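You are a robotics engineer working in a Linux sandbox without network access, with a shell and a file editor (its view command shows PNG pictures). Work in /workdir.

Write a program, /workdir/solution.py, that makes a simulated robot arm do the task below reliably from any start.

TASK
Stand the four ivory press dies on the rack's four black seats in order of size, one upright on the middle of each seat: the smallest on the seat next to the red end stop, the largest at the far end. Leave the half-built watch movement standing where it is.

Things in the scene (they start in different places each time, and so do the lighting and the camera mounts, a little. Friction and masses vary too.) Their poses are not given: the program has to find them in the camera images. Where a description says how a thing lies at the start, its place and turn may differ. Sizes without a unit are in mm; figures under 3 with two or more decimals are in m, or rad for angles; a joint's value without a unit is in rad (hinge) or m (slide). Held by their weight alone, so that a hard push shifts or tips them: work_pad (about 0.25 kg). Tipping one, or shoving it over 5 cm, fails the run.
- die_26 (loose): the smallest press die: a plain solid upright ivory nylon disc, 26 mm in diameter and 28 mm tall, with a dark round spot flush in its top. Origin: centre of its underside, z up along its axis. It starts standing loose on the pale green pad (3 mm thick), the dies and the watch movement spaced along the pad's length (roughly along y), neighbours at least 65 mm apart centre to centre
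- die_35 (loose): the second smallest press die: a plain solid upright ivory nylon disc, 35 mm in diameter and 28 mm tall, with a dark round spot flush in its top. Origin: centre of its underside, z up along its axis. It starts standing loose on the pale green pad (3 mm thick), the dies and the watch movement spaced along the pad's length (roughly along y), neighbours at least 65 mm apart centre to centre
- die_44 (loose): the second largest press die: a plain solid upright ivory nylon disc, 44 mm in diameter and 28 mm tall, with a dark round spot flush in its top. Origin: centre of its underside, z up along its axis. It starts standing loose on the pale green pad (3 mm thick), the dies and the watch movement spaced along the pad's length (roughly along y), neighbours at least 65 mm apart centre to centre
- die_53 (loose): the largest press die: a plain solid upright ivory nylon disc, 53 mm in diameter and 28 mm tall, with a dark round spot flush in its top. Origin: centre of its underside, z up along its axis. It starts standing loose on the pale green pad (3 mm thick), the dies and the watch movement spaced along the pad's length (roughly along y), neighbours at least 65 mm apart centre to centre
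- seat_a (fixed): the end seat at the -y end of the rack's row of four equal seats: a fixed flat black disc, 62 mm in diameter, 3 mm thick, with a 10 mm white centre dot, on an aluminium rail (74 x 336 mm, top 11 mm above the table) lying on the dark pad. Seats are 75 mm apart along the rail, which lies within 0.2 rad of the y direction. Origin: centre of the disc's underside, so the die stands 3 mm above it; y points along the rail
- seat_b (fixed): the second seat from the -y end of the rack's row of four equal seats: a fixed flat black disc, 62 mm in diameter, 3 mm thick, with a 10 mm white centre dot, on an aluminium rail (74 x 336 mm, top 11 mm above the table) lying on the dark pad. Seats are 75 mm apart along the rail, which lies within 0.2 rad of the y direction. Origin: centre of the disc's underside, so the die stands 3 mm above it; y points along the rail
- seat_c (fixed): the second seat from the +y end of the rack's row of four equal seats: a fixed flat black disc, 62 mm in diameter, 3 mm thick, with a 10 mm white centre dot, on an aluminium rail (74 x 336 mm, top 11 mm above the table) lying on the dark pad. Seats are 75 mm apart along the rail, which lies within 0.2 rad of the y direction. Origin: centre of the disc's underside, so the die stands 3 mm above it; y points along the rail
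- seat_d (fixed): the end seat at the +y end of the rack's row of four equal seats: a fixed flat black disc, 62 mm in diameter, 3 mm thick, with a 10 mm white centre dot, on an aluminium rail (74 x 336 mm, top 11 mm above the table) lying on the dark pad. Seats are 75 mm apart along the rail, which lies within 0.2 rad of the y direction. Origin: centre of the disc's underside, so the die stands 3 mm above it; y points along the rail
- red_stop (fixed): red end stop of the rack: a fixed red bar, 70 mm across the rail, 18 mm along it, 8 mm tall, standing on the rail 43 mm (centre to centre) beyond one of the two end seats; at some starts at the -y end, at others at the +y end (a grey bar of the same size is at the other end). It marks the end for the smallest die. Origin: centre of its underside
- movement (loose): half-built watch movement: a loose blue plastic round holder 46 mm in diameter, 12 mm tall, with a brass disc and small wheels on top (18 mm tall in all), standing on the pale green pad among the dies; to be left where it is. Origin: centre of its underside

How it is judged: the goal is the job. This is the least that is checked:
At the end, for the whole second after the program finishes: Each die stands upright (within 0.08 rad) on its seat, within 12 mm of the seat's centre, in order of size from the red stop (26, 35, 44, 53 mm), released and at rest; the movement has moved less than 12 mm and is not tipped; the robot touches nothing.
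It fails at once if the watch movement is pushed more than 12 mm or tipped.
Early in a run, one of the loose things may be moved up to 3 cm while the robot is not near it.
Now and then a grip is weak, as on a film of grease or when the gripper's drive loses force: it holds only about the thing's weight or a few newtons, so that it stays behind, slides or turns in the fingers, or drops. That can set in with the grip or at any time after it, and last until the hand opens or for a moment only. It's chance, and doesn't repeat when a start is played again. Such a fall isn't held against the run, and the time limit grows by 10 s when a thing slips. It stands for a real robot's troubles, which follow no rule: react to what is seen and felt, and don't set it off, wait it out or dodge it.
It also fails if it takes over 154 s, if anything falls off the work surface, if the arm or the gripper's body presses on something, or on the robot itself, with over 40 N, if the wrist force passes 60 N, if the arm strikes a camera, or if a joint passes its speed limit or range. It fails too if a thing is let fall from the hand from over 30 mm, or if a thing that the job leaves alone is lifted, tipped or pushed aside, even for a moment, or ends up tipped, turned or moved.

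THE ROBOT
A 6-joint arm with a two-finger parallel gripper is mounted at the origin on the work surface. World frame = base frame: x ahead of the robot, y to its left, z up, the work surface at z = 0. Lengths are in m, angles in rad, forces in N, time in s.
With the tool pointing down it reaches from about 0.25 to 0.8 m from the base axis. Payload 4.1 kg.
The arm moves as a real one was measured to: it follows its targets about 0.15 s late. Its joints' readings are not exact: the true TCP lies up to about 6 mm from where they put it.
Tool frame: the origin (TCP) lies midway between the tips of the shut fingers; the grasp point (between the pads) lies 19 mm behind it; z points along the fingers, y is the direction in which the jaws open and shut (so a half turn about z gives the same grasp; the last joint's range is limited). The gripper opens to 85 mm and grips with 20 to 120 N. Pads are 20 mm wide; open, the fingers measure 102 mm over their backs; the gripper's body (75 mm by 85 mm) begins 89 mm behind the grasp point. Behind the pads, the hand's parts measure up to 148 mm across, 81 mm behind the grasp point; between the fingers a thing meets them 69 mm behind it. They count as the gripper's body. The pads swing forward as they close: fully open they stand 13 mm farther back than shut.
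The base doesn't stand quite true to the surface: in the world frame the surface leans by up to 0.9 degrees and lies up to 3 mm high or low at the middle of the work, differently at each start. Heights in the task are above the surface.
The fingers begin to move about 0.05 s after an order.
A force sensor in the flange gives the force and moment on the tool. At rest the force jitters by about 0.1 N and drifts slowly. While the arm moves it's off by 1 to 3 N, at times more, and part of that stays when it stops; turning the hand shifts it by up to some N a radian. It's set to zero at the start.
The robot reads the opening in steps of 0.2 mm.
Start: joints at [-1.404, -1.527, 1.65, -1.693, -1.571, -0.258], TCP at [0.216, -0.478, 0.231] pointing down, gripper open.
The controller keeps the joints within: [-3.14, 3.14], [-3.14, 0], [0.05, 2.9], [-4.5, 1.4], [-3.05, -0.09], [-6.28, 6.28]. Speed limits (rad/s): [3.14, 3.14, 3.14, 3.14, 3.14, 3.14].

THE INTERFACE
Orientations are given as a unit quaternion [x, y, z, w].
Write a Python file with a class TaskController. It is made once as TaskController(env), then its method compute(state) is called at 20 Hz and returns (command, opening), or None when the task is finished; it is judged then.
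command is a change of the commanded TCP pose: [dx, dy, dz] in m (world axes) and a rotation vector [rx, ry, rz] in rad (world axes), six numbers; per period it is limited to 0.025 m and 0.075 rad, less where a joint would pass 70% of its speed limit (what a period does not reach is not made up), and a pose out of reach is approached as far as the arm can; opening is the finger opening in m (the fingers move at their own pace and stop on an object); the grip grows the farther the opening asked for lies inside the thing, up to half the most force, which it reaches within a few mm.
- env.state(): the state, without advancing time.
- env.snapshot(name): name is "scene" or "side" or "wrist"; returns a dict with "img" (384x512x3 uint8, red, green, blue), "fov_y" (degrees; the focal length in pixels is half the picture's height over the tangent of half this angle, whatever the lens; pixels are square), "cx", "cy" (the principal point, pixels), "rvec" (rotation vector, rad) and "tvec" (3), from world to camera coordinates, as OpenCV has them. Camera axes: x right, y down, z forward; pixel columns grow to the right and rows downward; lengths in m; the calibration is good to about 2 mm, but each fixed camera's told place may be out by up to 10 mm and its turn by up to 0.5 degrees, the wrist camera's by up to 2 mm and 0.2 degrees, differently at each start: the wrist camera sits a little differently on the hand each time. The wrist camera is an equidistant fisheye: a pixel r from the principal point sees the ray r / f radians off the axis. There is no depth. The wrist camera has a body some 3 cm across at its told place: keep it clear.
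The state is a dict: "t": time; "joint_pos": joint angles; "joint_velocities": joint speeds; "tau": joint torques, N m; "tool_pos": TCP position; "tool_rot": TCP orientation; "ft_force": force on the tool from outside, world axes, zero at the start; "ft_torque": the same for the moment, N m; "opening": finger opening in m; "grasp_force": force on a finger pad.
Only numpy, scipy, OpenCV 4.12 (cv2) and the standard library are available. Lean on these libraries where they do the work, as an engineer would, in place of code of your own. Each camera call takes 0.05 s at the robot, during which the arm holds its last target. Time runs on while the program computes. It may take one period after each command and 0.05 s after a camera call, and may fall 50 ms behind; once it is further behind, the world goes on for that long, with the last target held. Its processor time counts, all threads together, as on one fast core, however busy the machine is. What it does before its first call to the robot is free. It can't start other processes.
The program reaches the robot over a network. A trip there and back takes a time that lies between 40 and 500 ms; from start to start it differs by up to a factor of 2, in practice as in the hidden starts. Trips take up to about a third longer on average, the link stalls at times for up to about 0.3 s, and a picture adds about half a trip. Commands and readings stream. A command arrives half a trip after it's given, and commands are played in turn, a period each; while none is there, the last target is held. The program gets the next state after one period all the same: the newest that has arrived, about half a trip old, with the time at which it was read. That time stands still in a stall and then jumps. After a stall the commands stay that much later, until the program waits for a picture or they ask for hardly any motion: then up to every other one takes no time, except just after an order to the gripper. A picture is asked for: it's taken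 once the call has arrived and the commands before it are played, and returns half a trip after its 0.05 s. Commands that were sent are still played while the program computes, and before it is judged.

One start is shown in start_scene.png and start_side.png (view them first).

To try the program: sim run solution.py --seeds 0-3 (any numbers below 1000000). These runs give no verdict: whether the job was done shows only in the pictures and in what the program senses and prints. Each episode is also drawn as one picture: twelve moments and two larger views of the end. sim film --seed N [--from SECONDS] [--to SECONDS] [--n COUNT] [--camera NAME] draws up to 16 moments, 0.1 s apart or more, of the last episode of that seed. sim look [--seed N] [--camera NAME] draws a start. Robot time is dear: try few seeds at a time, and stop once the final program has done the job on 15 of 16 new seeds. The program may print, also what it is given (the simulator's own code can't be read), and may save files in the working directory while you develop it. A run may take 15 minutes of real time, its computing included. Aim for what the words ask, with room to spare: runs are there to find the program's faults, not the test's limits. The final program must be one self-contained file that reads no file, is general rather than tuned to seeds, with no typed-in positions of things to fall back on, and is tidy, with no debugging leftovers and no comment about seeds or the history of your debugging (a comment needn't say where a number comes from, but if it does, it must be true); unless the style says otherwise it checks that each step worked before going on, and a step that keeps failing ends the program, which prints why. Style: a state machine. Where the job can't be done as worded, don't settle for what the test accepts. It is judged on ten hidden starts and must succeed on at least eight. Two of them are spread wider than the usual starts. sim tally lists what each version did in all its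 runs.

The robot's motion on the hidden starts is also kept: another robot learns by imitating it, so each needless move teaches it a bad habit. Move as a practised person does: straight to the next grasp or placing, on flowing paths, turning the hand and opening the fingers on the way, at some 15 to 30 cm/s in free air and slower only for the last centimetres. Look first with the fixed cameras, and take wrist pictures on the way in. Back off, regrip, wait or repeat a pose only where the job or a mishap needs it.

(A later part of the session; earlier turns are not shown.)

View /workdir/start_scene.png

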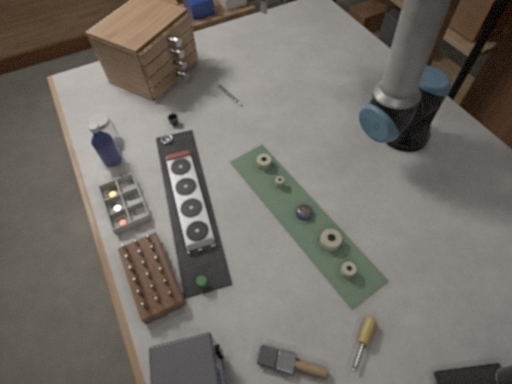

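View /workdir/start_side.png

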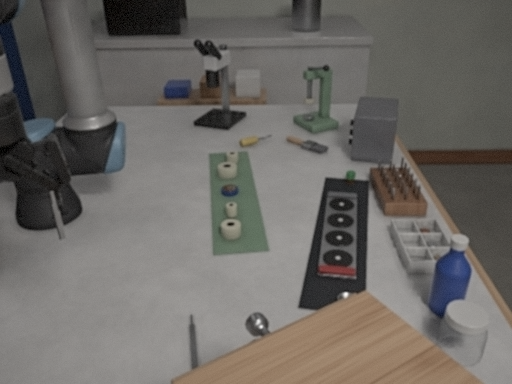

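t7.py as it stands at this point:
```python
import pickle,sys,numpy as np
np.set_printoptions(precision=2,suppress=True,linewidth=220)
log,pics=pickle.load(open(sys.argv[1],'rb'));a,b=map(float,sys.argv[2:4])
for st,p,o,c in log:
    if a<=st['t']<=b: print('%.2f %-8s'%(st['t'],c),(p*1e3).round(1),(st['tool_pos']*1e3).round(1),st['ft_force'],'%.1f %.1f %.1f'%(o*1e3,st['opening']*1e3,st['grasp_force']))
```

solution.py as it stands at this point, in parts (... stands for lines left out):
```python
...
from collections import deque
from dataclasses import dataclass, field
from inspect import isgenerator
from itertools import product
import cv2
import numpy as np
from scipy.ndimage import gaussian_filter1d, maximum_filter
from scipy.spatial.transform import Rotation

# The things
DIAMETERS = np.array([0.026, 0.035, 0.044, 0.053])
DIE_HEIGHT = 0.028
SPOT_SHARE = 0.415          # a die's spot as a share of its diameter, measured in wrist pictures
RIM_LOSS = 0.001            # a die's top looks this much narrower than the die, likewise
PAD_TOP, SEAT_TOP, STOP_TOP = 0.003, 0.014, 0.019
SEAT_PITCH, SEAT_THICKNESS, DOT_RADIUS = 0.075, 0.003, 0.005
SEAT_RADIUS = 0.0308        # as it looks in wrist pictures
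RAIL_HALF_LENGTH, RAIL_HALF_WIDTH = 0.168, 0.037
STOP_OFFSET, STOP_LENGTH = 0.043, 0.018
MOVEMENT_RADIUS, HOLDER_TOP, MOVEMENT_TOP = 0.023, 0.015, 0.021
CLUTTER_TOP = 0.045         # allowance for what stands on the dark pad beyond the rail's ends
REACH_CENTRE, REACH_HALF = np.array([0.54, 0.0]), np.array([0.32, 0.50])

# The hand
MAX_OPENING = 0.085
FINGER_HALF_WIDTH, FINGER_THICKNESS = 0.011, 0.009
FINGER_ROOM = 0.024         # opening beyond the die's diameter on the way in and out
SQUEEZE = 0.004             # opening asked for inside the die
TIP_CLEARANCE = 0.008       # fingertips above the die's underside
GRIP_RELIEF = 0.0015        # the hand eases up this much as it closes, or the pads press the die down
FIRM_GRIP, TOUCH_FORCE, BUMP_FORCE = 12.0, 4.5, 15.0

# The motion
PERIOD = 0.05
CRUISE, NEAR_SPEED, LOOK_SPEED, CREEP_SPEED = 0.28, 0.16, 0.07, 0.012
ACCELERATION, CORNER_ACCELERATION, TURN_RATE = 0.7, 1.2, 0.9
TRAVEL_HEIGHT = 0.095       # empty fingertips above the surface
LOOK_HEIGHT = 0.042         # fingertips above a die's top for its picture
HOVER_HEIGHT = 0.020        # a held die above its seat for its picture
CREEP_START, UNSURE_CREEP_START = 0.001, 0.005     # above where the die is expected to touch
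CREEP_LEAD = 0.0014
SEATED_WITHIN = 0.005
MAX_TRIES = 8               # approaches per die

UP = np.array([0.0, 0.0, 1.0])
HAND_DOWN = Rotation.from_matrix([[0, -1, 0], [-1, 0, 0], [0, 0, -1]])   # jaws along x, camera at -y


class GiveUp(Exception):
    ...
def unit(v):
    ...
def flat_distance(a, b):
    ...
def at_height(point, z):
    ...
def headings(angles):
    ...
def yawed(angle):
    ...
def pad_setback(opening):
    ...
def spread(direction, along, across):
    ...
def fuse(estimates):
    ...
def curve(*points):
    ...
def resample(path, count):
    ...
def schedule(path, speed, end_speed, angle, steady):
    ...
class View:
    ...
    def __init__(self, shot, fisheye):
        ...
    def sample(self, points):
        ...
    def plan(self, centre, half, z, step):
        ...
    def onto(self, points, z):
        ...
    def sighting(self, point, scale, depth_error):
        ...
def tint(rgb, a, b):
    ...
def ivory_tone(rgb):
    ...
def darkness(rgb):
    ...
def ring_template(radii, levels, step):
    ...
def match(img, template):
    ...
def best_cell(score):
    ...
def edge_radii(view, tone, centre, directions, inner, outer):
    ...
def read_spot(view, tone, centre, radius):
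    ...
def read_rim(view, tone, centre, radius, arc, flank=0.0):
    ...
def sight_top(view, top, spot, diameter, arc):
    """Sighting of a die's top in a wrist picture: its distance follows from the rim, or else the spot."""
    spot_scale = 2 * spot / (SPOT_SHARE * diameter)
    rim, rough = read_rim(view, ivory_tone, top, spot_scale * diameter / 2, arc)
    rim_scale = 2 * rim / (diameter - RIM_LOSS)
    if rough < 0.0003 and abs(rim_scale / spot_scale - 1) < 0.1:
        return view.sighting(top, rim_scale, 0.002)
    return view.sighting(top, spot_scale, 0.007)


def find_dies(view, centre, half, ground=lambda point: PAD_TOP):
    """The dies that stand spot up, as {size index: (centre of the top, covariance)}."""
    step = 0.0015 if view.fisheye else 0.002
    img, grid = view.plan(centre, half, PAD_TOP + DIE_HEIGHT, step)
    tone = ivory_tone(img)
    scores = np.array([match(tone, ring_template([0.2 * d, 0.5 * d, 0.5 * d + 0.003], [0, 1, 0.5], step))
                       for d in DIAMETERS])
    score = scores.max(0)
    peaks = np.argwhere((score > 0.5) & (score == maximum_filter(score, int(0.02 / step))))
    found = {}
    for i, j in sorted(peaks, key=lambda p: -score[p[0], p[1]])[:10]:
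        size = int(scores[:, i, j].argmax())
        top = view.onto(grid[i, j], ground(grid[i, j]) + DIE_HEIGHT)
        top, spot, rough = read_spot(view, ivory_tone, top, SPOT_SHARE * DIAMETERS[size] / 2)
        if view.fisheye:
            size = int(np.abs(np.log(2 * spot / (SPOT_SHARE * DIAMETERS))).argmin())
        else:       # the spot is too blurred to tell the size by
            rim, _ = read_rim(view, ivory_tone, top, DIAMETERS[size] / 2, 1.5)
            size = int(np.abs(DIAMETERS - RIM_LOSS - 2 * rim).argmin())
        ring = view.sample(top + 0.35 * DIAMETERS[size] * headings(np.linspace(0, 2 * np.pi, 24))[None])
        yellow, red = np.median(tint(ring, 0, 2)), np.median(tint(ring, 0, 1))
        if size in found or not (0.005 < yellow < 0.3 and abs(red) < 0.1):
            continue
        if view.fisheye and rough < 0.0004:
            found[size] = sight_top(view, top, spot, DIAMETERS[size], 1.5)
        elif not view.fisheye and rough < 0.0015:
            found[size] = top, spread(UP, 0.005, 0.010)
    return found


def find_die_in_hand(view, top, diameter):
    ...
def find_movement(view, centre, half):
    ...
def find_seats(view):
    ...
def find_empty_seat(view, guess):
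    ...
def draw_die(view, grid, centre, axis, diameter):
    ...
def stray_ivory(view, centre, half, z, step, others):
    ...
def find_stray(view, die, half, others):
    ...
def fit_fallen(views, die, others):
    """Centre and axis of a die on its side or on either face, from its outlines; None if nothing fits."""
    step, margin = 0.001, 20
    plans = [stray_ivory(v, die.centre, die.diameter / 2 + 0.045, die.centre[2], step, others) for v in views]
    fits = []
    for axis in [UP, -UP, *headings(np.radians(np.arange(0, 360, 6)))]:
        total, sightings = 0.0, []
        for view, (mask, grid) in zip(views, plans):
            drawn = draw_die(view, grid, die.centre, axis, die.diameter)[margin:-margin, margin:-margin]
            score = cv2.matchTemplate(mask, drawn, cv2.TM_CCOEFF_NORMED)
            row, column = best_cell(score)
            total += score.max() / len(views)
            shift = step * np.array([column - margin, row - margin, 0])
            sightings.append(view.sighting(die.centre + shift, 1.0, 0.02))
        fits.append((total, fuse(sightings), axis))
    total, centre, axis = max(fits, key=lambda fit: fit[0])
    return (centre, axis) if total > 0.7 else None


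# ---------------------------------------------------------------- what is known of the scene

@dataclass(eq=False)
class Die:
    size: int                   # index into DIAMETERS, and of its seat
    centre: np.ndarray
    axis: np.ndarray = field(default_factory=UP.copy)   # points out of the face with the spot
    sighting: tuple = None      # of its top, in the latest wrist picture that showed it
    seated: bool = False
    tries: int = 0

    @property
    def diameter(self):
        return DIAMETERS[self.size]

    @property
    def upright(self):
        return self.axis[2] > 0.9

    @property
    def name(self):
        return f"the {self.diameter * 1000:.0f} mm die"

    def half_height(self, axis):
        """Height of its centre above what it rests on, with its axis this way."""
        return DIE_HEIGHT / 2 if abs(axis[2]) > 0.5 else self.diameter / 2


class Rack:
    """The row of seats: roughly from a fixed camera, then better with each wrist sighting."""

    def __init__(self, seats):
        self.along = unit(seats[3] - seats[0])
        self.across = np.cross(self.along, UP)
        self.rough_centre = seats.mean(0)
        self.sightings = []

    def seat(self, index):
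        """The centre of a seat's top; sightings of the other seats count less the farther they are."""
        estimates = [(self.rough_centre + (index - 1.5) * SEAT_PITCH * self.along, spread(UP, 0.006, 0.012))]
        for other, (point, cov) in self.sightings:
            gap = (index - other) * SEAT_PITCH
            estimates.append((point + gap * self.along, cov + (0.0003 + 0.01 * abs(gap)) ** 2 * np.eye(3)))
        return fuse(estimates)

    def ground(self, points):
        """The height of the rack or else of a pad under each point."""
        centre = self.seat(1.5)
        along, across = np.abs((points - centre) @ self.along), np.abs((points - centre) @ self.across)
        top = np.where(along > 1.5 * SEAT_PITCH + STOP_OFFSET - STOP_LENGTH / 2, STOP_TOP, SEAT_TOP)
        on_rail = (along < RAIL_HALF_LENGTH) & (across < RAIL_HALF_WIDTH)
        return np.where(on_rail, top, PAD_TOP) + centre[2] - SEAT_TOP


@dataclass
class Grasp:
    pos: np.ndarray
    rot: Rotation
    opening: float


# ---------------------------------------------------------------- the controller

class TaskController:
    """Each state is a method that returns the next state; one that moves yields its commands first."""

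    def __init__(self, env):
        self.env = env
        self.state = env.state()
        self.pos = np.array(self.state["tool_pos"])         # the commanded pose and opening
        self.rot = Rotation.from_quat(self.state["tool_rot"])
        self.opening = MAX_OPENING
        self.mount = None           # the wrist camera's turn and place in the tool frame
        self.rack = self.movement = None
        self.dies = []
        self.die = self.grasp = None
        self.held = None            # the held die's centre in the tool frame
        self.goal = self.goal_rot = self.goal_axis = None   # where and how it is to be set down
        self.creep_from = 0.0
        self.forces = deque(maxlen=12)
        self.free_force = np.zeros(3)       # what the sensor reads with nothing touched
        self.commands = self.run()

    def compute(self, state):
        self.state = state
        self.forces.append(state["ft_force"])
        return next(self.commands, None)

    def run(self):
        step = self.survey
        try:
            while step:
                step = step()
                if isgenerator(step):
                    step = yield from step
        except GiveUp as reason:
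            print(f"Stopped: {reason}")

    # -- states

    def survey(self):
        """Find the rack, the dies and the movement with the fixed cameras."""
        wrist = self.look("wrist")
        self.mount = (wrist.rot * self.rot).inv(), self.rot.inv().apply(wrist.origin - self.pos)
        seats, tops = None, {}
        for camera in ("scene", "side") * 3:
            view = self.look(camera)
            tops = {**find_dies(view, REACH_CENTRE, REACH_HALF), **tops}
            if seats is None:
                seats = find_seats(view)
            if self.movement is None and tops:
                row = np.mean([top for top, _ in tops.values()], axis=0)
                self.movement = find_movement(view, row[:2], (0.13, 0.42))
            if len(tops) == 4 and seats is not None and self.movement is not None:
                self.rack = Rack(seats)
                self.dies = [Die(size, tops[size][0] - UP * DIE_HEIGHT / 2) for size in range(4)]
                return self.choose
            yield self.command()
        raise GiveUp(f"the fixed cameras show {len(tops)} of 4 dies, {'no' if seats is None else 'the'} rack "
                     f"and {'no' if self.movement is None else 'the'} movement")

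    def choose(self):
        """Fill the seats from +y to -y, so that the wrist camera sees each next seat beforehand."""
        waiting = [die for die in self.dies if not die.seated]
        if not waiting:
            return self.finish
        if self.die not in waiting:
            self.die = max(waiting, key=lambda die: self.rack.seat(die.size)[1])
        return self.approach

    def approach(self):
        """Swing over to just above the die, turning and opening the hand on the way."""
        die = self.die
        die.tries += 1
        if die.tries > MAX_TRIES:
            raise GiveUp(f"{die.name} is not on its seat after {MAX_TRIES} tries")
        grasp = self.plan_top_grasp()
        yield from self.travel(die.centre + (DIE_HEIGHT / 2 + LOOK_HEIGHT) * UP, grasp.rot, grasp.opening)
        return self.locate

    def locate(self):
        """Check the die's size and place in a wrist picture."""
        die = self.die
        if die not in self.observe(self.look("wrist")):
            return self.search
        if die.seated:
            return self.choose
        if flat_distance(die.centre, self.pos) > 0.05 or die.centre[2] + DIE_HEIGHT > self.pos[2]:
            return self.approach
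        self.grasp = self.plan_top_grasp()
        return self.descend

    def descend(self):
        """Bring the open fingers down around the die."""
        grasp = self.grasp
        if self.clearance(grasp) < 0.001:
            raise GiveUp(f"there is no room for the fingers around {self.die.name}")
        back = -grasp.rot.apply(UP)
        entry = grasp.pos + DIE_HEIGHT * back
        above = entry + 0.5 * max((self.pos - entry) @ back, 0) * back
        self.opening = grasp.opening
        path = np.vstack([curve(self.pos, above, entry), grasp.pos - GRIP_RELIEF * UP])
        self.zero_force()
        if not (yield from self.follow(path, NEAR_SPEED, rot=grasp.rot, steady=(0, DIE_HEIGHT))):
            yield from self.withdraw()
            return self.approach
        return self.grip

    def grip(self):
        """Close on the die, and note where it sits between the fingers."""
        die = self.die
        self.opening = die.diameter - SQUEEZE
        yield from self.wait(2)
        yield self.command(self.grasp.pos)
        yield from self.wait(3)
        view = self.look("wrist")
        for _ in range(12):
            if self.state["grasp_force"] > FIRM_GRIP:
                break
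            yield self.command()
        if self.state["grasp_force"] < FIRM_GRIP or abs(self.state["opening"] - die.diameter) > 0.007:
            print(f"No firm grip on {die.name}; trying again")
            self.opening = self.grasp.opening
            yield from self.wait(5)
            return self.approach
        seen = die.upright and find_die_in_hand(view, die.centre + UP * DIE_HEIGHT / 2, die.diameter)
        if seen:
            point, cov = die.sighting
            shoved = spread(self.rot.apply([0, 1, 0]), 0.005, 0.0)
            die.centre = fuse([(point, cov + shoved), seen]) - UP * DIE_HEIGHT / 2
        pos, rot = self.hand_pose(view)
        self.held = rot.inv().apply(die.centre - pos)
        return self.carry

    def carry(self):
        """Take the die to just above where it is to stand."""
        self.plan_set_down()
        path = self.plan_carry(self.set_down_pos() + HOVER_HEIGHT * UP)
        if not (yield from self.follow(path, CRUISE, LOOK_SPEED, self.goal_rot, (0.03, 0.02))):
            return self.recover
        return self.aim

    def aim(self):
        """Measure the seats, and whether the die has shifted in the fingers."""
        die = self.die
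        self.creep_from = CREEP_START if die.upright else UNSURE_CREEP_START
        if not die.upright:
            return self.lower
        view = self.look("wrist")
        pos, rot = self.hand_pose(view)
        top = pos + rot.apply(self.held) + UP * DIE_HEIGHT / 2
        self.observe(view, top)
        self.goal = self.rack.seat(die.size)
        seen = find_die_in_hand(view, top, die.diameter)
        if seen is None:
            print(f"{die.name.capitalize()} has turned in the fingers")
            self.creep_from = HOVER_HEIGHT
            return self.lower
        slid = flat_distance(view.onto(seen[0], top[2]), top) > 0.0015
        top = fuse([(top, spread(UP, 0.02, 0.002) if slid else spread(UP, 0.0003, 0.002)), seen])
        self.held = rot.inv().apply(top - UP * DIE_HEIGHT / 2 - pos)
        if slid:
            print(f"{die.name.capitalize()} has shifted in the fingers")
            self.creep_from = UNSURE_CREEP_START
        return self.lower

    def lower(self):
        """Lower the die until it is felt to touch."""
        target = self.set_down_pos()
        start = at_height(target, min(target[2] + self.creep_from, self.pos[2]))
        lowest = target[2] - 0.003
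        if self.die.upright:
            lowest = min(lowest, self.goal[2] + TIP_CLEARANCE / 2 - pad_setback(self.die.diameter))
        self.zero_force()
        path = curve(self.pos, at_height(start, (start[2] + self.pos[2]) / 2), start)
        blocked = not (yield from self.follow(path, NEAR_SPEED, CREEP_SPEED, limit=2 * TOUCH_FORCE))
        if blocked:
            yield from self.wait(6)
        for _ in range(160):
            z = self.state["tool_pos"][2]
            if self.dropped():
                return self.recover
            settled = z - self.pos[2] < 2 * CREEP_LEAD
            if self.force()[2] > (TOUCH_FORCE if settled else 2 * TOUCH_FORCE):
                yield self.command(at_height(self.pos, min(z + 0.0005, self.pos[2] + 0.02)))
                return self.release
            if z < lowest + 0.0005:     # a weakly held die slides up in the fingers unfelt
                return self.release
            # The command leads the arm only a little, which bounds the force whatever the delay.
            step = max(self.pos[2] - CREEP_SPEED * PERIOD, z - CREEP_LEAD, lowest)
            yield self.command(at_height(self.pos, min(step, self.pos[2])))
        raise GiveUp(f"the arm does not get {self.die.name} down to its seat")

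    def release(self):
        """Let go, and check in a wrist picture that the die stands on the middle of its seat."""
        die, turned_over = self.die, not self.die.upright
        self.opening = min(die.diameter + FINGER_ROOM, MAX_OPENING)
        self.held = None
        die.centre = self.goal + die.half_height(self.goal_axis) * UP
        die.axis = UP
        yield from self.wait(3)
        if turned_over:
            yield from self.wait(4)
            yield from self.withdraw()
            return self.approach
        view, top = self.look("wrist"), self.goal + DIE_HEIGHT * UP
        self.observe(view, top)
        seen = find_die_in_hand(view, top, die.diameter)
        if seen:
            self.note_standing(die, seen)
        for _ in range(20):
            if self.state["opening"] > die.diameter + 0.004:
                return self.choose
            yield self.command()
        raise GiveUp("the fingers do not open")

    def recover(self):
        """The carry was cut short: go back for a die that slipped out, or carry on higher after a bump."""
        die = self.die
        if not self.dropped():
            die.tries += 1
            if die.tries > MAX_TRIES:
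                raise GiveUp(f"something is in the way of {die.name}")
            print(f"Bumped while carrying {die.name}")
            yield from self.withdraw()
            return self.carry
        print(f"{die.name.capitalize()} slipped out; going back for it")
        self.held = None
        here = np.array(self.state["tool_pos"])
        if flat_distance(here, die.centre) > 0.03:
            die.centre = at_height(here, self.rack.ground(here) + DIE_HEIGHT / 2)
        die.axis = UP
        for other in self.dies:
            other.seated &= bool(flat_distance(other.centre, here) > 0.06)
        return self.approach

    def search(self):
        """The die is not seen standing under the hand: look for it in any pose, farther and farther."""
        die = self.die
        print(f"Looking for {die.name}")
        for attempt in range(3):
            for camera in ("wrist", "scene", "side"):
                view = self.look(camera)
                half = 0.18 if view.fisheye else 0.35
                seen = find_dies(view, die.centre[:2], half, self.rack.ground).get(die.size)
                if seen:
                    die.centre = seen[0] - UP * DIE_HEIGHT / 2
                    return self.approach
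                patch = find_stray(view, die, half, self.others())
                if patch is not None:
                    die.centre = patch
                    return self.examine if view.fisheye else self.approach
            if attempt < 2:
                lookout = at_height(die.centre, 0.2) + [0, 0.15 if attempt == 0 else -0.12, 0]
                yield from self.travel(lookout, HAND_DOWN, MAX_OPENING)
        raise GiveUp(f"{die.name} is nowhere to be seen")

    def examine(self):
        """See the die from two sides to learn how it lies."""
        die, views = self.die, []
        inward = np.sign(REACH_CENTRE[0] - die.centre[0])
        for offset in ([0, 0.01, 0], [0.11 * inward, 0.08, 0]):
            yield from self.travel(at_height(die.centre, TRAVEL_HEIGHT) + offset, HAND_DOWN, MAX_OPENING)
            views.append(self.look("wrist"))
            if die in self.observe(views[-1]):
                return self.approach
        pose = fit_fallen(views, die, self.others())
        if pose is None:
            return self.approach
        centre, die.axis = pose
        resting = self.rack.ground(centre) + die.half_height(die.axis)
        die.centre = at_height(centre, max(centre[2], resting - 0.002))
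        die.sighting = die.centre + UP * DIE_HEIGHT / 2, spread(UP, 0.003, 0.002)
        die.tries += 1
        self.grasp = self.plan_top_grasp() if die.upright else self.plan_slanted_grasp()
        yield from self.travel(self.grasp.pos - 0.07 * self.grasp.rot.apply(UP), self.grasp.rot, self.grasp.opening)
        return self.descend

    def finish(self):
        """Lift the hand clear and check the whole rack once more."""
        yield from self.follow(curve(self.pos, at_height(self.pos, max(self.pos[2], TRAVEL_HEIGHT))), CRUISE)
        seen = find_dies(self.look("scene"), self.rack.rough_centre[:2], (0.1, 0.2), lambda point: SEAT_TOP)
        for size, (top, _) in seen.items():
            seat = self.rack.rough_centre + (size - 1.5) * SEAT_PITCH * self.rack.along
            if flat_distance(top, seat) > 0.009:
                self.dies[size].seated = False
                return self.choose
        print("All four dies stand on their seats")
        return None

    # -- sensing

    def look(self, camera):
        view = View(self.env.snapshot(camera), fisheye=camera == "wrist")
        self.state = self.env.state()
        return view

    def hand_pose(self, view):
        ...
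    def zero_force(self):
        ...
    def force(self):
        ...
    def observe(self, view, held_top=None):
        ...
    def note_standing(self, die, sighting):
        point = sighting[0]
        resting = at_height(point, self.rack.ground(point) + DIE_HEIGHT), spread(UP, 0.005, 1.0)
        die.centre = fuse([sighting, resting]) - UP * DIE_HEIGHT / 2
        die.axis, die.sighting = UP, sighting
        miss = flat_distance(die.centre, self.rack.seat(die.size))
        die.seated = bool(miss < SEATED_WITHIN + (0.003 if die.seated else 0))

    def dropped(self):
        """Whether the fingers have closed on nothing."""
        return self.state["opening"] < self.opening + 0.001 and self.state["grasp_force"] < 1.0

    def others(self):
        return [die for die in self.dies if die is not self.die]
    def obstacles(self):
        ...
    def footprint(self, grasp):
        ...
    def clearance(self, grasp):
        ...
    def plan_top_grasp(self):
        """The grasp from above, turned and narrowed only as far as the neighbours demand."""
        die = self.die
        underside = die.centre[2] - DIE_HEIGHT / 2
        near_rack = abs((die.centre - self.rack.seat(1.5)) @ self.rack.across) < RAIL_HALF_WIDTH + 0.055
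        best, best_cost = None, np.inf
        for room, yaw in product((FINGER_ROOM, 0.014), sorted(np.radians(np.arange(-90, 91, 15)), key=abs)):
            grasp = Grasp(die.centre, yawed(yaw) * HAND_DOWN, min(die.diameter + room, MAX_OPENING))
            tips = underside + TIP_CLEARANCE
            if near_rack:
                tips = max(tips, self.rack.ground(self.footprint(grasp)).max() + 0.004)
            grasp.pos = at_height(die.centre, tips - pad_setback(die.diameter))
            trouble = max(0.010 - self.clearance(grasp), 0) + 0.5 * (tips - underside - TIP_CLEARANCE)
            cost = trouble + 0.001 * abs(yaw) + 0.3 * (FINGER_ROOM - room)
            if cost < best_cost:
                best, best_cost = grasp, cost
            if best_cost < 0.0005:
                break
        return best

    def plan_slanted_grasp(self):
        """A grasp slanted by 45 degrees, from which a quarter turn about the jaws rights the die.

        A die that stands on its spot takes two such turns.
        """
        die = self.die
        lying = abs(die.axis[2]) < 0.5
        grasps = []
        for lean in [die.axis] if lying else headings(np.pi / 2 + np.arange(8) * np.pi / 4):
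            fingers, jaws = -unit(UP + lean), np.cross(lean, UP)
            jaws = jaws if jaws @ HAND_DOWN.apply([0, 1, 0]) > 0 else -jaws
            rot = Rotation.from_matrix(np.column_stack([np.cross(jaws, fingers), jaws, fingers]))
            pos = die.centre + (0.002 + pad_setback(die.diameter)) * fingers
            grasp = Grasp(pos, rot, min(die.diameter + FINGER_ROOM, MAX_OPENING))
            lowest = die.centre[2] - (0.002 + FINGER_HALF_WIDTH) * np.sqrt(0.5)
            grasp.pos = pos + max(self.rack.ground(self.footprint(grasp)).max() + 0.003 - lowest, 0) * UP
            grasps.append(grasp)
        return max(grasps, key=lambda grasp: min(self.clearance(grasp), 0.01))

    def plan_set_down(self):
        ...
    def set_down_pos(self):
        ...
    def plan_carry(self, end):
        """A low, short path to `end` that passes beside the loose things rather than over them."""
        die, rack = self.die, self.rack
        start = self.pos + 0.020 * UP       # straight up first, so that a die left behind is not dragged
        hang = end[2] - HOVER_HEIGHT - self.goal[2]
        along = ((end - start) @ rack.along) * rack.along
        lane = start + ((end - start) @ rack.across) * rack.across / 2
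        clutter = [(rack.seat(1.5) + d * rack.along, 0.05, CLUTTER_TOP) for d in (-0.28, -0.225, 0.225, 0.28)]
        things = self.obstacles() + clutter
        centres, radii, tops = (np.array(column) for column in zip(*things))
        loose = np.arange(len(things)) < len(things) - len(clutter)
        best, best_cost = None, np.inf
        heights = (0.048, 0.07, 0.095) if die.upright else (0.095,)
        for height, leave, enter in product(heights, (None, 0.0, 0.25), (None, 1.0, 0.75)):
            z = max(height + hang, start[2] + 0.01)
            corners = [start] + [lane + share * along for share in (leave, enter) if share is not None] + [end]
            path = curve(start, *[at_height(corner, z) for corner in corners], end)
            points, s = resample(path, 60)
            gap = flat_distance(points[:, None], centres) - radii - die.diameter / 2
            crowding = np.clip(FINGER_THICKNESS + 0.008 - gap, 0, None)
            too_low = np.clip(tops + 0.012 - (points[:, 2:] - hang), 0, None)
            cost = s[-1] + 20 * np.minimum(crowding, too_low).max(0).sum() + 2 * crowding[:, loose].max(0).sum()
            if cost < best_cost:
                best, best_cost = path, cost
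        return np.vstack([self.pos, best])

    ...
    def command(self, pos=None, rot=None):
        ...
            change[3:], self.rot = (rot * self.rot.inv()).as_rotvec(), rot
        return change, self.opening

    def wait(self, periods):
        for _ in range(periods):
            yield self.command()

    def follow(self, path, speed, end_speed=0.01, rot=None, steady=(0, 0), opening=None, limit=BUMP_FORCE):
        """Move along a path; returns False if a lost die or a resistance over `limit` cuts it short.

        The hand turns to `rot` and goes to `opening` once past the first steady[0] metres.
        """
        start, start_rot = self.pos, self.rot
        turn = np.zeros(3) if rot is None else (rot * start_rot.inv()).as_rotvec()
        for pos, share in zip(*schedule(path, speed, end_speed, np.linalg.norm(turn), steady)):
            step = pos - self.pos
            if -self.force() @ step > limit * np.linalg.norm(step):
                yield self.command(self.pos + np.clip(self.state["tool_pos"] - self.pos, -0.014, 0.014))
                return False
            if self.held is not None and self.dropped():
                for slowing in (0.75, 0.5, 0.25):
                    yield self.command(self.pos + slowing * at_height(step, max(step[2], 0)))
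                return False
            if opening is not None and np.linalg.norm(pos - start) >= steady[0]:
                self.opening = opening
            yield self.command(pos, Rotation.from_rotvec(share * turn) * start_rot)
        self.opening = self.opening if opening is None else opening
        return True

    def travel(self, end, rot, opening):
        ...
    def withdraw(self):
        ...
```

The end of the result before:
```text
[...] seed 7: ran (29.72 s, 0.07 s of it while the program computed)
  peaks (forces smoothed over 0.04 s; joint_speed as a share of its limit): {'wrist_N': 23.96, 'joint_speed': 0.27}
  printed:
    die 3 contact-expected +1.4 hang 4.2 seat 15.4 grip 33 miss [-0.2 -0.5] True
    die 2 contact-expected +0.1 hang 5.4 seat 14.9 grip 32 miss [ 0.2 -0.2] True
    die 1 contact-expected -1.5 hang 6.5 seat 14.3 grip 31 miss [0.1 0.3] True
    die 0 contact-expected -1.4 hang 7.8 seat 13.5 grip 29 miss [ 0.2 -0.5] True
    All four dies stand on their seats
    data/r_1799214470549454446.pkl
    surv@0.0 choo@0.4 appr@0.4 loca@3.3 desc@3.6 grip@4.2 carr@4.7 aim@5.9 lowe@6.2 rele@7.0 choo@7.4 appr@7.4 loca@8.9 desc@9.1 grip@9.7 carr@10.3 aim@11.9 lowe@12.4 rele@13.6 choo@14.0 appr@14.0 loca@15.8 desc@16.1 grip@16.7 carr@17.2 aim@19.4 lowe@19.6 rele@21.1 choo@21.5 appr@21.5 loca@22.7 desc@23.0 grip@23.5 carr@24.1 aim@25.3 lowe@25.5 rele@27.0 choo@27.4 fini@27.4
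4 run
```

```bash
cd /workdir; cat > t8.py <<'E'
from solution import *
import pickle,glob,sys
np.set_printoptions(precision=1,suppress=True,linewidth=220)
for f in sorted(glob.glob('data/r_*'))[-int(sys.argv[1]):]:
    log,pics=pickle.load(open(f,'rb'))
    F=np.array([l[0]['ft_force'] for l in log]);n=np.linalg.norm(F,axis=1)
    print(f,[(round(log[i][0]['t'],1),log[i][3],F[i]) for i in range(1,len(n)-1) if n[i]>9 and n[i]==n[max(i-8,0):i+8].max()])
    rack=Rack(find_seats(View(pics[1][2],False)));out=[]
    for p in pics[2:]:
        if p[0]!='wrist':continue
        v=View(p[2],True)
        for i in range(4):
            g=rack.seat(i);s=flat_distance(g,v.origin)<.2 and find_empty_seat(v,g)
            if s: rack.sightings.append((i,s))
        if p[1]=='release':
            i=min(range(4),key=lambda i:flat_distance(rack.seat(i),p[4]));top=rack.seat(i)+.028*UP
            h=find_die_in_hand(v,top,DIAMETERS[i]);out.append((i,round((h[0][2]-top[2])*1e3,1),round(np.sqrt(np.trace(h[1]))*1e3)))
    print('   ',sorted(out))
E
python3 t8.py 8
```

```text
data/r_1799214372158077421.pkl [(5.1, 'carry', array([-3. , -0.7, 12.7])), (7.5, 'approach', array([-3.6, -1.3, 14.3])), (11.0, 'carry', array([-2.7, -0.5, 10.8])), (13.7, 'approach', array([-6.4, -0.5, 27. ])), (16.7, 'carry', array([-2.5, -1. ,  9.9])), (19.5, 'approach', array([-5.9,  0. , 24.2])), (25.8, 'finish', array([-6. ,  1.5, 26.6]))]
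    [(0, np.float64(0.0), 2), (1, np.float64(-3.1), 2), (2, np.float64(0.9), 2), (3, np.float64(1.9), 2)]
data/r_1799214374913358402.pkl [(8.8, 'approach', array([-7.3,  0.5, 28.2])), (11.7, 'carry', array([-3.7, -0.3, 10.3])), (14.5, 'approach', array([-6.7,  1.7, 25.3])), (17.8, 'carry', array([-4.2, -0.7, 10.4])), (21.3, 'approach', array([-5.7,  2.1, 27.1])), (24.5, 'carry', array([-4.2, -0.3, 12.4]))]
    [(0, np.float64(-0.6), 2), (1, np.float64(-4.4), 2), (2, np.float64(-1.5), 2), (3, np.float64(2.0), 2)]
data/r_1799214377234345542.pkl [(4.0, 'carry', array([ 0.1,  0.7, 19.5])), (7.6, 'release', array([-0.5, -1. , 15.3])), (11.0, 'carry', array([-0.4, -1.6, 16.5])), (15.0, 'approach', array([ 0.2, -0.6, 12.3])), (18.2, 'carry', array([ 0.2, -1.1, 15.3])), (21.4, 'approach', array([-0.1, -0.2, 13.4])), (25.4, 'carry', array([ 0.9, -1.8,  9. ])), (30.1, 'finish', array([ 0.5, -0.3, 12.5]))]
    [(0, np.float64(-1.0), 2), (1, np.float64(-4.8), 2), (2, np.float64(-0.1), 2), (3, np.float64(1.2), 2)]
data/r_1799214386420893453.pkl [(4.3, 'carry', array([-2.4, -0.3, 10.6])), (7.0, 'approach', array([-3.2, -1. , 15.1])), (10.9, 'carry', array([-1.7,  0.2, 10.1])), (13.7, 'release', array([-3.5, -1. , 15.2])), (17.7, 'carry', array([-2.1,  0.7, 10.4])), (21.0, 'approach', array([-3.1, -0.8, 14.2])), (26.4, 'carry', array([-4.3, -1.1, 16.6])), (30.6, 'finish', array([-2.7, -0.5, 11.5]))]
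    [(0, np.float64(-0.6), 2), (1, np.float64(3.9), 7), (2, np.float64(2.4), 7), (3, np.float64(1.7), 2)]
data/r_1799214470549454446.pkl [(7.1, 'release', array([-5.1,  0.2, 24.6])), (13.7, 'release', array([-3.8,  0.6, 19.8])), (21.2, 'release', array([-3.3,  1. , 17.9])), (27.1, 'release', array([-2.3,  1. , 15.6]))]
    [(0, np.float64(-1.2), 2), (1, np.float64(-3.1), 2), (2, np.float64(0.1), 2), (3, np.float64(1.8), 2)]
data/r_1799214470873809388.pkl [(7.4, 'approach', array([-2.3, -0.8, 18.5])), (13.5, 'approach', array([-2.2, -0.1, 19. ])), (20.1, 'approach', array([-2.2,  0.8, 17.8])), (26.5, 'finish', array([-1.4,  1.2, 18. ]))]
    [(0, np.float64(-0.7), 2), (1, np.float64(-4.6), 2), (2, np.float64(-0.2), 2), (3, np.float64(1.4), 2)]
data/r_1799214475461962680.pkl [(4.2, 'carry', array([-3. , -0.3, 15.1])), (17.0, 'approach', array([-3.7,  1.7, 12.9])), (23.6, 'approach', array([-3.4,  1.6, 12.9])), (30.1, 'finish', array([-3.7,  2.2, 13. ]))]
    [(0, np.float64(-3.5), 2), (1, np.float64(-6.1), 2), (2, np.float64(-1.3), 2), (3, np.float64(0.5), 2)]
data/r_1799214480134683132.pkl [(7.5, 'release', array([-0.9, -1. ,  9.6])), (14.0, 'release', array([-1.4, -0.5, 11.7])), (23.2, 'release', array([-1.1, -0.2, 11. ]))]
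    [(0, np.float64(-1.1), 2), (1, np.float64(-4.7), 2), (2, np.float64(-1.0), 2), (3, np.float64(1.1), 2)]
```

```bash
cd /workdir; python3 t7.py data/r_1799214475461962680.pkl 3.0 4.5; echo;  python3 t7.py data/r_1799214475461962680.pkl 7.9 9.1; echo; python3 t7.py data/r_1799214480134683132.pkl 16.8 19.1
```

View /workdir/pics/film_16_6.png

```text
3.04 descend  [ 418.8 -162.2   29.7] [ 411.7 -170.8   70.5] [-0.79  0.89 -0.13] 50.0 50.0 0.0
3.09 descend  [ 418.8 -162.2   22.4] [ 412.8 -169.6   67.9] [-1.09  0.87 -0.04] 50.0 50.0 0.0
3.14 descend  [ 418.8 -162.2   16.5] [ 414.2 -168.    64. ] [-0.6   2.19  1.68] 50.0 50.0 0.0
3.18 descend  [ 418.8 -162.2   12.1] [ 415.5 -166.6   59.6] [1.01 1.44 1.73] 50.0 50.0 0.0
3.23 descend  [ 418.8 -162.2    9.3] [ 416.8 -165.    53.5] [ 0.53  1.76 -0.17] 50.0 50.0 0.0
3.28 descend  [ 418.8 -162.2    8.1] [ 417.8 -163.9   46.8] [0.77 2.   1.04] 50.0 50.0 0.0
3.32 grip     [ 418.8 -162.2    8.1] [ 418.2 -163.3   42.1] [0.96 1.04 1.38] 22.0 50.0 0.0
3.39 grip     [ 418.8 -162.2    8.1] [ 418.6 -162.7   31.3] [1.26 1.8  0.17] 22.0 50.0 0.0
3.44 grip     [ 418.8 -162.2    9.6] [ 418.7 -162.4   24.7] [ 1.45  1.13 -0.06] 22.0 50.0 0.0
3.49 grip     [ 418.8 -162.2    9.6] [ 418.7 -162.2   19. ] [-0.4   1.99 -0.68] 22.0 50.0 0.0
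3.54 grip     [ 418.8 -162.2    9.6] [ 418.6 -162.2   14.6] [-0.18  1.75 -0.55] 22.0 50.0 0.0
3.59 grip     [ 418.8 -162.2    9.6] [ 418.6 -162.1   11.6] [ 0.26  1.89 -0.48] 22.0 47.7 0.0
3.63 carry    [ 418.8 -162.2   11.7] [ 418.7 -162.1   10.1] [ 0.06  1.78 -0.6 ] 22.0 41.6 0.0
3.97 carry    [ 418.8 -162.2   15. ] [ 419.3 -163.1   10.5] [-3.16 -0.28 15.1 ] 22.0 22.7 38.1
3.97 carry    [ 418.8 -162.2   20.2] [ 419.3 -163.1   10.5] [-3.16 -0.28 15.1 ] 22.0 22.7 38.1
3.97 carry    [ 418.8 -162.2   27.2] [ 419.3 -163.1   10.5] [-3.16 -0.28 15.1 ] 22.0 22.7 38.1
3.97 carry    [ 419.5 -161.7   35. ] [ 419.3 -163.1   10.5] [-3.16 -0.28 15.1 ] 22.0 22.7 38.1
4.21 carry    [ 422.3 -159.6   41.5] [ 419.3 -163.1   10.5] [-3.07 -0.37 14.82] 22.0 22.7 38.1
4.25 carry    [ 427.5 -155.9   46.6] [ 419.2 -163.1   10.5] [-3.01 -0.32 15.14] 22.0 22.7 38.1
4.31 carry    [ 434.8 -150.7   50.7] [ 419.3 -163.1   10.5] [-3.16 -0.67 14.48] 22.0 22.7 37.9
4.36 carry    [ 444.  -144.1   53.6] [ 419.1 -162.9   10.7] [0.26 0.6  0.46] 22.0 22.7 31.8
4.41 carry    [ 454.7 -136.4   55.4] [ 418.7 -162.2   11.4] [-0.6   1.36 -0.85] 22.0 22.7 31.3
4.45 carry    [ 465.9 -128.4   56.2] [ 418.6 -162.1   13.2] [-0.55  1.06 -1.27] 22.0 22.7 31.3
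4.50 carry    [ 477.  -120.3   56.3] [ 418.6 -162.1   16.8] [-0.22  1.54 -1.64] 22.0 22.7 31.3

7.91 lower    [637.9 144.5  22.1] [637.9 144.5  23.5] [-0.16  1.87 -0.42] 22.0 22.7 31.3
7.95 lower    [637.9 144.5  21.9] [637.9 144.5  23.3] [-0.13  2.22 -0.45] 22.0 22.7 31.3
8.01 lower    [637.9 144.5  21.7] [637.9 144.4  23.1] [-0.22  1.82 -0.18] 22.0 22.7 31.3
8.06 lower    [637.9 144.5  21.5] [637.9 144.5  22.9] [ 0.11  1.67 -0.4 ] 22.0 22.7 31.3
8.11 lower    [637.9 144.5  21.3] [637.9 144.5  22.7] [-0.3   1.66 -0.29] 22.0 22.7 31.3
8.16 lower    [637.9 144.5  21.1] [637.9 144.4  22.5] [ 0.05  1.51 -0.43] 22.0 22.7 31.3
8.19 lower    [637.9 144.5  21. ] [637.9 144.5  22.4] [-0.21  1.61 -0.25] 22.0 22.7 31.3
8.26 lower    [637.9 144.5  20.8] [637.9 144.5  22.2] [ 0.14  2.09 -0.23] 22.0 22.7 31.3
8.31 lower    [637.9 144.5  20.7] [637.9 144.5  21.9] [ 0.08  1.69 -0.11] 22.0 22.7 31.3
8.33 lower    [637.9 144.5  20.7] [637.9 144.5  21.9] [-0.23  2.31 -0.08] 22.0 22.7 31.3
8.41 lower    [637.9 144.5  20.7] [637.9 144.5  21.6] [-0.54  1.75 -0.14] 22.0 22.7 31.3
8.45 lower    [637.9 144.5  20.7] [637.9 144.5  21.4] [-0.32  1.87 -0.28] 22.0 22.7 31.3
8.51 lower    [637.9 144.5  20.7] [637.9 144.5  21.2] [-0.27  1.94 -0.37] 22.0 22.7 31.3
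8.56 release  [637.9 144.5  20.7] [637.9 144.4  21.1] [-0.35  1.63 -0.34] 50.0 22.7 31.3
8.60 release  [637.9 144.5  20.7] [637.9 144.5  20.9] [-0.29  1.3  -0.54] 50.0 22.7 31.3
8.63 release  [637.9 144.5  20.7] [637.9 144.5  20.8] [-0.64  1.34  1.15] 50.0 22.7 32.1
8.71 approach [637.9 144.5  22.9] [637.9 144.5  20.8] [-1.11  1.36  1.88] 50.0 22.7 32.0
9.08 approach [637.9 144.5  26.2] [638.  144.5  20.7] [-0.1   1.66  0.2 ] 50.0 50.0 0.0

16.80 carry    [466.2 -31.8  16. ] [466.  -31.8  13.6] [ 1.04 -1.07 -0.23] 40.0 49.6 0.0
17.05 carry    [466.2 -31.8  19.4] [466.2 -31.8  14.1] [ 1.09 -0.91  1.04] 40.0 40.5 31.1
17.05 carry    [466.2 -31.8  24.6] [466.2 -31.8  14.1] [ 1.09 -0.91  1.04] 40.0 40.5 31.1
17.05 carry    [466.2 -31.8  31.3] [466.2 -31.8  14.1] [ 1.09 -0.91  1.04] 40.0 40.5 31.1
17.23 carry    [466.8 -32.1  37.6] [466.2 -31.8  14.1] [ 1.03 -0.86  0.04] 40.0 42.6 1.2
17.28 carry    [469.7 -33.6  42.6] [466.2 -31.8  14.1] [ 1.16 -0.96 -0.08] 40.0 42.6 1.2
17.33 carry    [475.4 -36.4  46.7] [466.1 -31.8  14.2] [ 1.16 -0.64 -0.6 ] 40.0 42.6 1.5
17.39 carry    [483.2 -40.2  49.8] [466.1 -31.8  15.1] [ 1.29 -0.09 -0.91] 40.0 42.6 1.7
17.43 carry    [492.8 -45.   52. ] [466.  -31.8  16.6] [ 1.46 -0.51 -1.55] 40.0 42.6 1.8
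17.48 carry    [504.  -50.5  53.5] [466.  -31.7  19.7] [ 2.42 -0.78 -1.45] 40.0 42.6 1.8
17.53 carry    [516.2 -56.6  54.3] [466.1 -31.8  24.2] [ 1.94 -0.63 -1.01] 40.0 42.6 1.8
17.58 carry    [528.4 -62.6  54.5] [466.5 -32.   29.6] [ 1.64 -1.28 -1.05] 40.0 42.4 1.8
17.63 carry    [540.7 -68.7  54.5] [467.9 -32.6  35. ] [-0.34 -0.33 -0.53] 40.0 42.2 1.6
17.68 carry    [549.9 -73.3  54.5] [471.  -34.1  40. ] [-0.58  0.23 -1.81] 40.0 40.1 0.0
17.73 carry    [556.  -76.3  54.5] [476.  -36.5  44.2] [ 0.4  -0.66  0.04] 40.0 39.9 0.0
17.79 carry    [559.1 -77.8  54.5] [484.2 -40.6  48.2] [ 0.63 -0.1   0.53] 40.0 39.9 0.0
17.83 approach [559.  -77.8  56.4] [491.6 -44.3  50.4] [ 0.33 -0.13  0.6 ] 68.0 39.9 0.0
17.88 approach [558.8 -77.7  60. ] [501.8 -49.2  52.4] [ 2.22 -0.67  1.51] 68.0 39.9 0.0
17.93 approach [558.1 -77.3  65.3] [513.  -54.8  53.6] [ 1.13 -2.57 -0.5 ] 68.0 39.9 0.0
17.98 approach [556.2 -76.4  72. ] [524.5 -60.5  54.3] [ 1.43 -1.15  0.93] 68.0 39.9 0.0
18.03 approach [553.2 -74.9  78.1] [535.2 -65.9  54.6] [ 2.57 -0.5  -0.  ] 68.0 39.9 0.0
18.08 approach [549.2 -72.9  83.2] [544.2 -70.4  54.7] [ 2.39 -2.07  0.25] 68.0 39.9 0.0
18.14 approach [543.7 -70.2  87.6] [551.4 -74.1  54.7] [ 3.3  -2.43 -0.01] 68.0 42.4 0.0
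18.18 approach [537.3 -67.   90.9] [554.5 -75.7  55.2] [ 2.95 -1.8  -0.1 ] 68.0 48.5 0.0
18.23 approach [529.9 -63.3  93.2] [556.5 -76.6  57. ] [ 1.73 -1.4  -1.01] 68.0 55.9 0.0
18.29 approach [521.6 -59.2  94.5] [557.2 -77.   60.8] [ 2.23 -1.42 -0.85] 68.0 64.7 0.0
18.34 approach [512.6 -54.7  95. ] [556.7 -76.7  65.6] [ 0.73 -2.4  -1.17] 68.0 67.8 0.0
18.39 approach [502.3 -49.6  94.7] [555.2 -75.9  71. ] [ 2.37 -1.73  0.22] 68.0 68.0 0.0
18.43 approach [491.6 -44.3  93.8] [553.  -74.8  75.6] [ 2.35 -1.41 -0.02] 68.0 68.0 0.0
18.48 approach [482.6 -39.8  92.1] [549.3 -73.   80.7] [ 2.04 -1.78  0.29] 68.0 68.0 0.0
18.53 approach [475.4 -36.2  89.6] [544.5 -70.6  85.2] [ 1.7  -0.23  0.51] 68.0 68.0 0.0
18.58 approach [470.2 -33.6  86.2] [538.5 -67.6  88.8] [ 2.83 -0.65  0.9 ] 68.0 68.0 0.0
18.63 approach [467.1 -32.1  81.8] [531.7 -64.2  91.5] [ 2.18 -1.7   0.52] 68.0 68.0 0.0
18.69 approach [466.3 -31.7  77.6] [522.4 -59.5  93.4] [ 2.87 -1.71  1.38] 68.0 68.0 0.0
18.73 descend  [466.6 -31.7  75.8] [515.  -55.9  94.1] [ 2.79 -1.39  1.47] 68.0 68.0 0.0
```

```text
The path /workdir/pics/film_16_6.png does not exist. Please provide a valid path.
```

```bash
cd /workdir; cat > e2.py <<'E'
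exec(open('ed.py').read())
rep("RIM_LOSS = 0.001            # a die's top looks this much narrower than the die, likewise","TOP_WIDTHS = np.array([0.0246, 0.0337, 0.0430, 0.0523])     # as the dies' tops look in wrist pictures")
rep("SPOT_SHARE = 0.415          # a die's spot as a share of its diameter, measured in wrist pictures","SPOT_SHARE = 0.415          # a die's spot as a share of its diameter")
rep("2 * rim / (diameter - RIM_LOSS)","2 * rim / np.interp(diameter, DIAMETERS, TOP_WIDTHS)")
rep("DIAMETERS - RIM_LOSS - 2 * rim","TOP_WIDTHS - 2 * rim")
rep("TIP_CLEARANCE = 0.008 ","TIP_CLEARANCE = 0.010 ")
rep("self.rack.ground(self.footprint(grasp)).max() + 0.004)","self.rack.ground(self.footprint(grasp)).max() + 0.006)")
rep("self.rack.ground(self.footprint(grasp)).max() + 0.003 - lowest","self.rack.ground(self.footprint(grasp)).max() + 0.005 - lowest")
rep('''        if not (yield from self.follow(path, CRUISE, LOOK_SPEED, self.goal_rot, (0.03, 0.02))):
            return self.recover
        return self.aim
''','''        was_firm = self.firm()

        def slipping():     # a grip that goes weak at lift-off will likely leave the die behind
            return self.dropped() or was_firm and not self.firm() and flat_distance(self.pos, path[0]) < 0.03

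        if not (yield from self.follow(path, CRUISE, LOOK_SPEED, self.goal_rot, (0.03, 0.02), stop=slipping)):
            return self.recover
        return self.aim
''')
rep('''            if self.state["grasp_force"] > FIRM_GRIP:
''','''            if self.firm():
''')
rep('if self.state["grasp_force"] < FIRM_GRIP or','if not self.firm() or')
rep('''    def dropped(self):''','''    def firm(self):
        return self.state["grasp_force"] > FIRM_GRIP

    def dropped(self):''')
between('    def recover(','        print(f"{die.name.capitalize()} slipped','''    def recover(self):
        """The carry was cut short: go on if the die is still in the hand, or else go back for it."""
        die = self.die
        if self.force() @ self.force() > BUMP_FORCE ** 2 / 2:
            print(f"Bumped while carrying {die.name}")
            yield from self.withdraw()
        for _ in range(12):
            if self.dropped() or np.linalg.norm(self.state["tool_pos"] - self.pos) < 0.004:
                break
            yield self.command()
        if not self.dropped():
            self.count_try()
            return self.carry
''')
rep('''        die.tries += 1
        if die.tries > MAX_TRIES:
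            raise GiveUp(f"{die.name} is not on its seat after {MAX_TRIES} tries")
''','''        self.count_try()
''')
rep("        die.tries += 1\n        self.grasp","        self.grasp")
rep('''    # -- sensing
''','''    def count_try(self):
        self.die.tries += 1
        if self.die.tries > MAX_TRIES:
            raise GiveUp(f"{self.die.name} is not on its seat after {MAX_TRIES} tries")

    # -- sensing
''')
rep("MAX_TRIES = 8               # approaches per die","MAX_TRIES = 10              # per die")
rep("start = self.pos + 0.020 * UP       # straight up first, so that a die left behind is not dragged",
    "# Straight up at first, so that a die that stays behind is not dragged over.\n        start = at_height(self.pos, max(self.pos[2], self.grasp.pos[2] + 0.018))")
rep('''opening=None, limit=BUMP_FORCE):
        """Move along a path; returns False if a lost die or a resistance over `limit` cuts it short.''','''opening=None,
               limit=BUMP_FORCE, stop=None):
        """Move along a path; returns False if a resistance over `limit`, or stop(), cuts it short.''')
rep("if self.held is not None and self.dropped():","if stop and stop():")
rep('''        blocked = not (yield from self.follow(path, NEAR_SPEED, CREEP_SPEED, limit=2 * TOUCH_FORCE))
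        if blocked:
''','''        if not (yield from self.follow(path, NEAR_SPEED, CREEP_SPEED, limit=2 * TOUCH_FORCE, stop=self.dropped)):
''')
rep('''                yield self.command(at_height(self.pos, min(z + 0.0005''','''                if self.creep_from == CREEP_START and abs(z - target[2]) < 0.005:
                    self.rack.sightings.append((self.die.size, (self.goal + (z - target[2]) * UP, spread(UP, 0.001, 1))))
                yield self.command(at_height(self.pos, min(z + 0.0005''')
s=s.replace("        self.held = None\n","")
rep("self.held = None            #","self.held = None            #")
save()
E
python3 e2.py
cat > stage.py <<'E'


_Dev = TaskController
class TaskController(_Dev):
    """Test only: lays dies down on the pad at odd headings and then lets the recovery deal with them."""
    PLAN = __PLAN__
    def carry(s):
        job = s.PLAN.pop(s.die.size, None) if s.die.upright else None
        if job is None: return (yield from super().carry())
        kind, yaw = job
        die = s.die; home = s.pos.copy(); floor = die.centre[2]-.014
        if kind == 'drop':
            s.plan_set_down(); path = s.plan_carry(s.set_down_pos()+HOVER_HEIGHT*UP)
            P,_ = schedule(path,CRUISE,LOOK_SPEED,0,(0,0)); k=int(len(P)*yaw)
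            for i,p in enumerate(P[:k+7]):
                if i==k: s.opening=die.diameter+.001
                if i==k+4: s.opening=die.diameter+.001
                yield s.command(p)
            s.held=None;here=P[k]; die.centre=at_height(here,s.rack.ground(here)+.014); print('STAGED drop')
            return s.approach
        # set down, regrip slanted, lay on its side
        s.opening=die.diameter+.024; yield from s.wait(6); yield from s.withdraw()
        f=-unit(UP+[0,-1,0]); j=HAND_DOWN.apply([0,1,0]); r=Rotation.from_matrix(np.column_stack([np.cross(j,f),j,f]))
        g=die.centre+(.001+pad_setback(die.diameter))*f+.002*UP
        yield from s.travel(g-.06*f,r,s.opening); yield from s.follow(curve(s.pos,g),.1); yield from s.wait(5)
        s.opening=die.diameter-.004; yield from s.wait(12); held=r.inv().apply(die.centre-g)
        yield from s.follow(curve(s.pos,s.pos+.07*UP),.2)
        r2=yawed(yaw)*Rotation.from_rotvec([-np.pi/2,0,0])*r
        c=at_height(die.centre,floor+die.diameter/2+.002)+[0.012*0,0,0]; g2=c-r2.apply(held)
        yield from s.follow(curve(s.pos,g2+.05*UP),.2,rot=r2); yield from s.follow(curve(s.pos,g2),.06); yield from s.wait(8)
        s.opening=die.diameter+.02; yield from s.wait(8); yield from s.withdraw(); print('STAGED lying',yaw)
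        return s.approach
E
mk(){ (cat solution.py devtail.py; sed "s/__PLAN__/$1/" stage.py) > dev2.py; }
mk "{0:('lie',0.5),1:('lie',-1.2)}"; sim run dev2.py --seeds 8-9
```

```text
seed 8: ran (84.44 s, 0.64 s of it while the program computed)
  peaks (forces smoothed over 0.04 s; joint_speed as a share of its limit): {'wrist_N': 12.54, 'joint_speed': 0.34}
  printed:
    The 53 mm die slipped out; going back for it
    die 3 contact-expected -1.4 hang 6.8 seat 15.9 grip 33 miss [ 0.3 -0.1] True
    die 2 contact-expected -1.2 hang 8.5 seat 15.4 grip 32 miss [0.  0.4] True
    STAGED lying -1.2
    Looking for the 35 mm die
    die 1 contact-expected +6.7 hang 12.1 seat 15.3 grip 26 miss [0. 0.] False
    STAGED lying 0.5
    Looking for the 26 mm die
    die 0 contact-expected +4.6 hang 12.5 seat 14.9 grip 25 miss [0. 0.] False
    Looking for the 26 mm die
    die 0 contact-expected +5.8 hang 11.4 seat 14.9 grip 23 miss [0. 0.] False
    Looking for the 26 mm die
    die 0 contact-expected +6.2 hang 12.4 seat 14.9 grip 25 miss [0. 0.] False
    All four dies stand on their seats
    data/r_1799214629095055287.pkl
    surv@0.0 choo@0.4 appr@0.4 loca@3.3 desc@3.7 grip@4.4 carr@4.9 reco@5.2 carr@5.4 reco@5.8 appr@5.8 loca@6.5 desc@6.7 grip@7.3 carr@7.8 aim@9.2 lowe@9.4 rele@10.9 choo@11.4 appr@11.4 loca@13.0 desc@13.3 grip@13.9 carr@14.4 aim@16.2 lowe@16.4 rele@17.8 choo@18.2 appr@18.2 loca@19.6 desc@19.8 grip@20.4 carr@20.9 appr@29.3 loca@31.0 sear@31.2 exam@31.4 desc@34.9 grip@35.6 carr@36.1 aim@38.7 lowe@38.7 rele@39.3 appr@40.2 loca@41.2 choo@41.5 appr@41.5 loca@42.6 desc@42.8 grip@43.4 carr@44.0 appr@52.0 loca@53.2 sear@53.5 exam@53.7 desc@56.9 grip@57.5 carr@58.2 aim@60.7 lowe@60.7 rele@61.8 appr@62.7 loca@63.7 sear@63.9 exam@64.1 desc@67.0 grip@67.7 carr@68.2 aim@70.4 lowe@70.4 rele@71.3 appr@72.1 loca@73.1 sear@73.4 exam@73.6 desc@76.4 grip@77.1 carr@77.6 aim@79.8 lowe@79.8 rele@80.5 appr@81.3 loca@82.3 choo@82.6 fini@82.6
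seed 9: stopped at 65.85 s: the arm or the gripper's body pressed on something with over 40 N (65.85 s, 0.74 s of it while the program computed)
  peaks (forces smoothed over 0.04 s; joint_speed as a share of its limit): {'wrist_N': 46.95, 'joint_speed': 0.7}
  printed:
    STAGED lying 0.5
    Looking for the 26 mm die
    die 0 contact-expected +16.2 hang 0.2 seat 14.0 grip 22 miss [0. 0.] False
    Looking for the 26 mm die
    No firm grip on the 26 mm die; trying again
    Looking for the 26 mm die
    Looking for the 26 mm die
    No firm grip on the 26 mm die; trying again
    Looking for the 26 mm die
    No firm grip on the 26 mm die; trying again
    Looking for the 26 mm die
    No firm grip on the 26 mm die; trying again
    Looking for the 26 mm die
    No firm grip on the 26 mm die; trying again
    Looking for the 26 mm die
seed 8 drawn, picture: /workdir/pics/film_21_8.png
seed 9 drawn, picture: /workdir/pics/film_21_9.png
2 run
```

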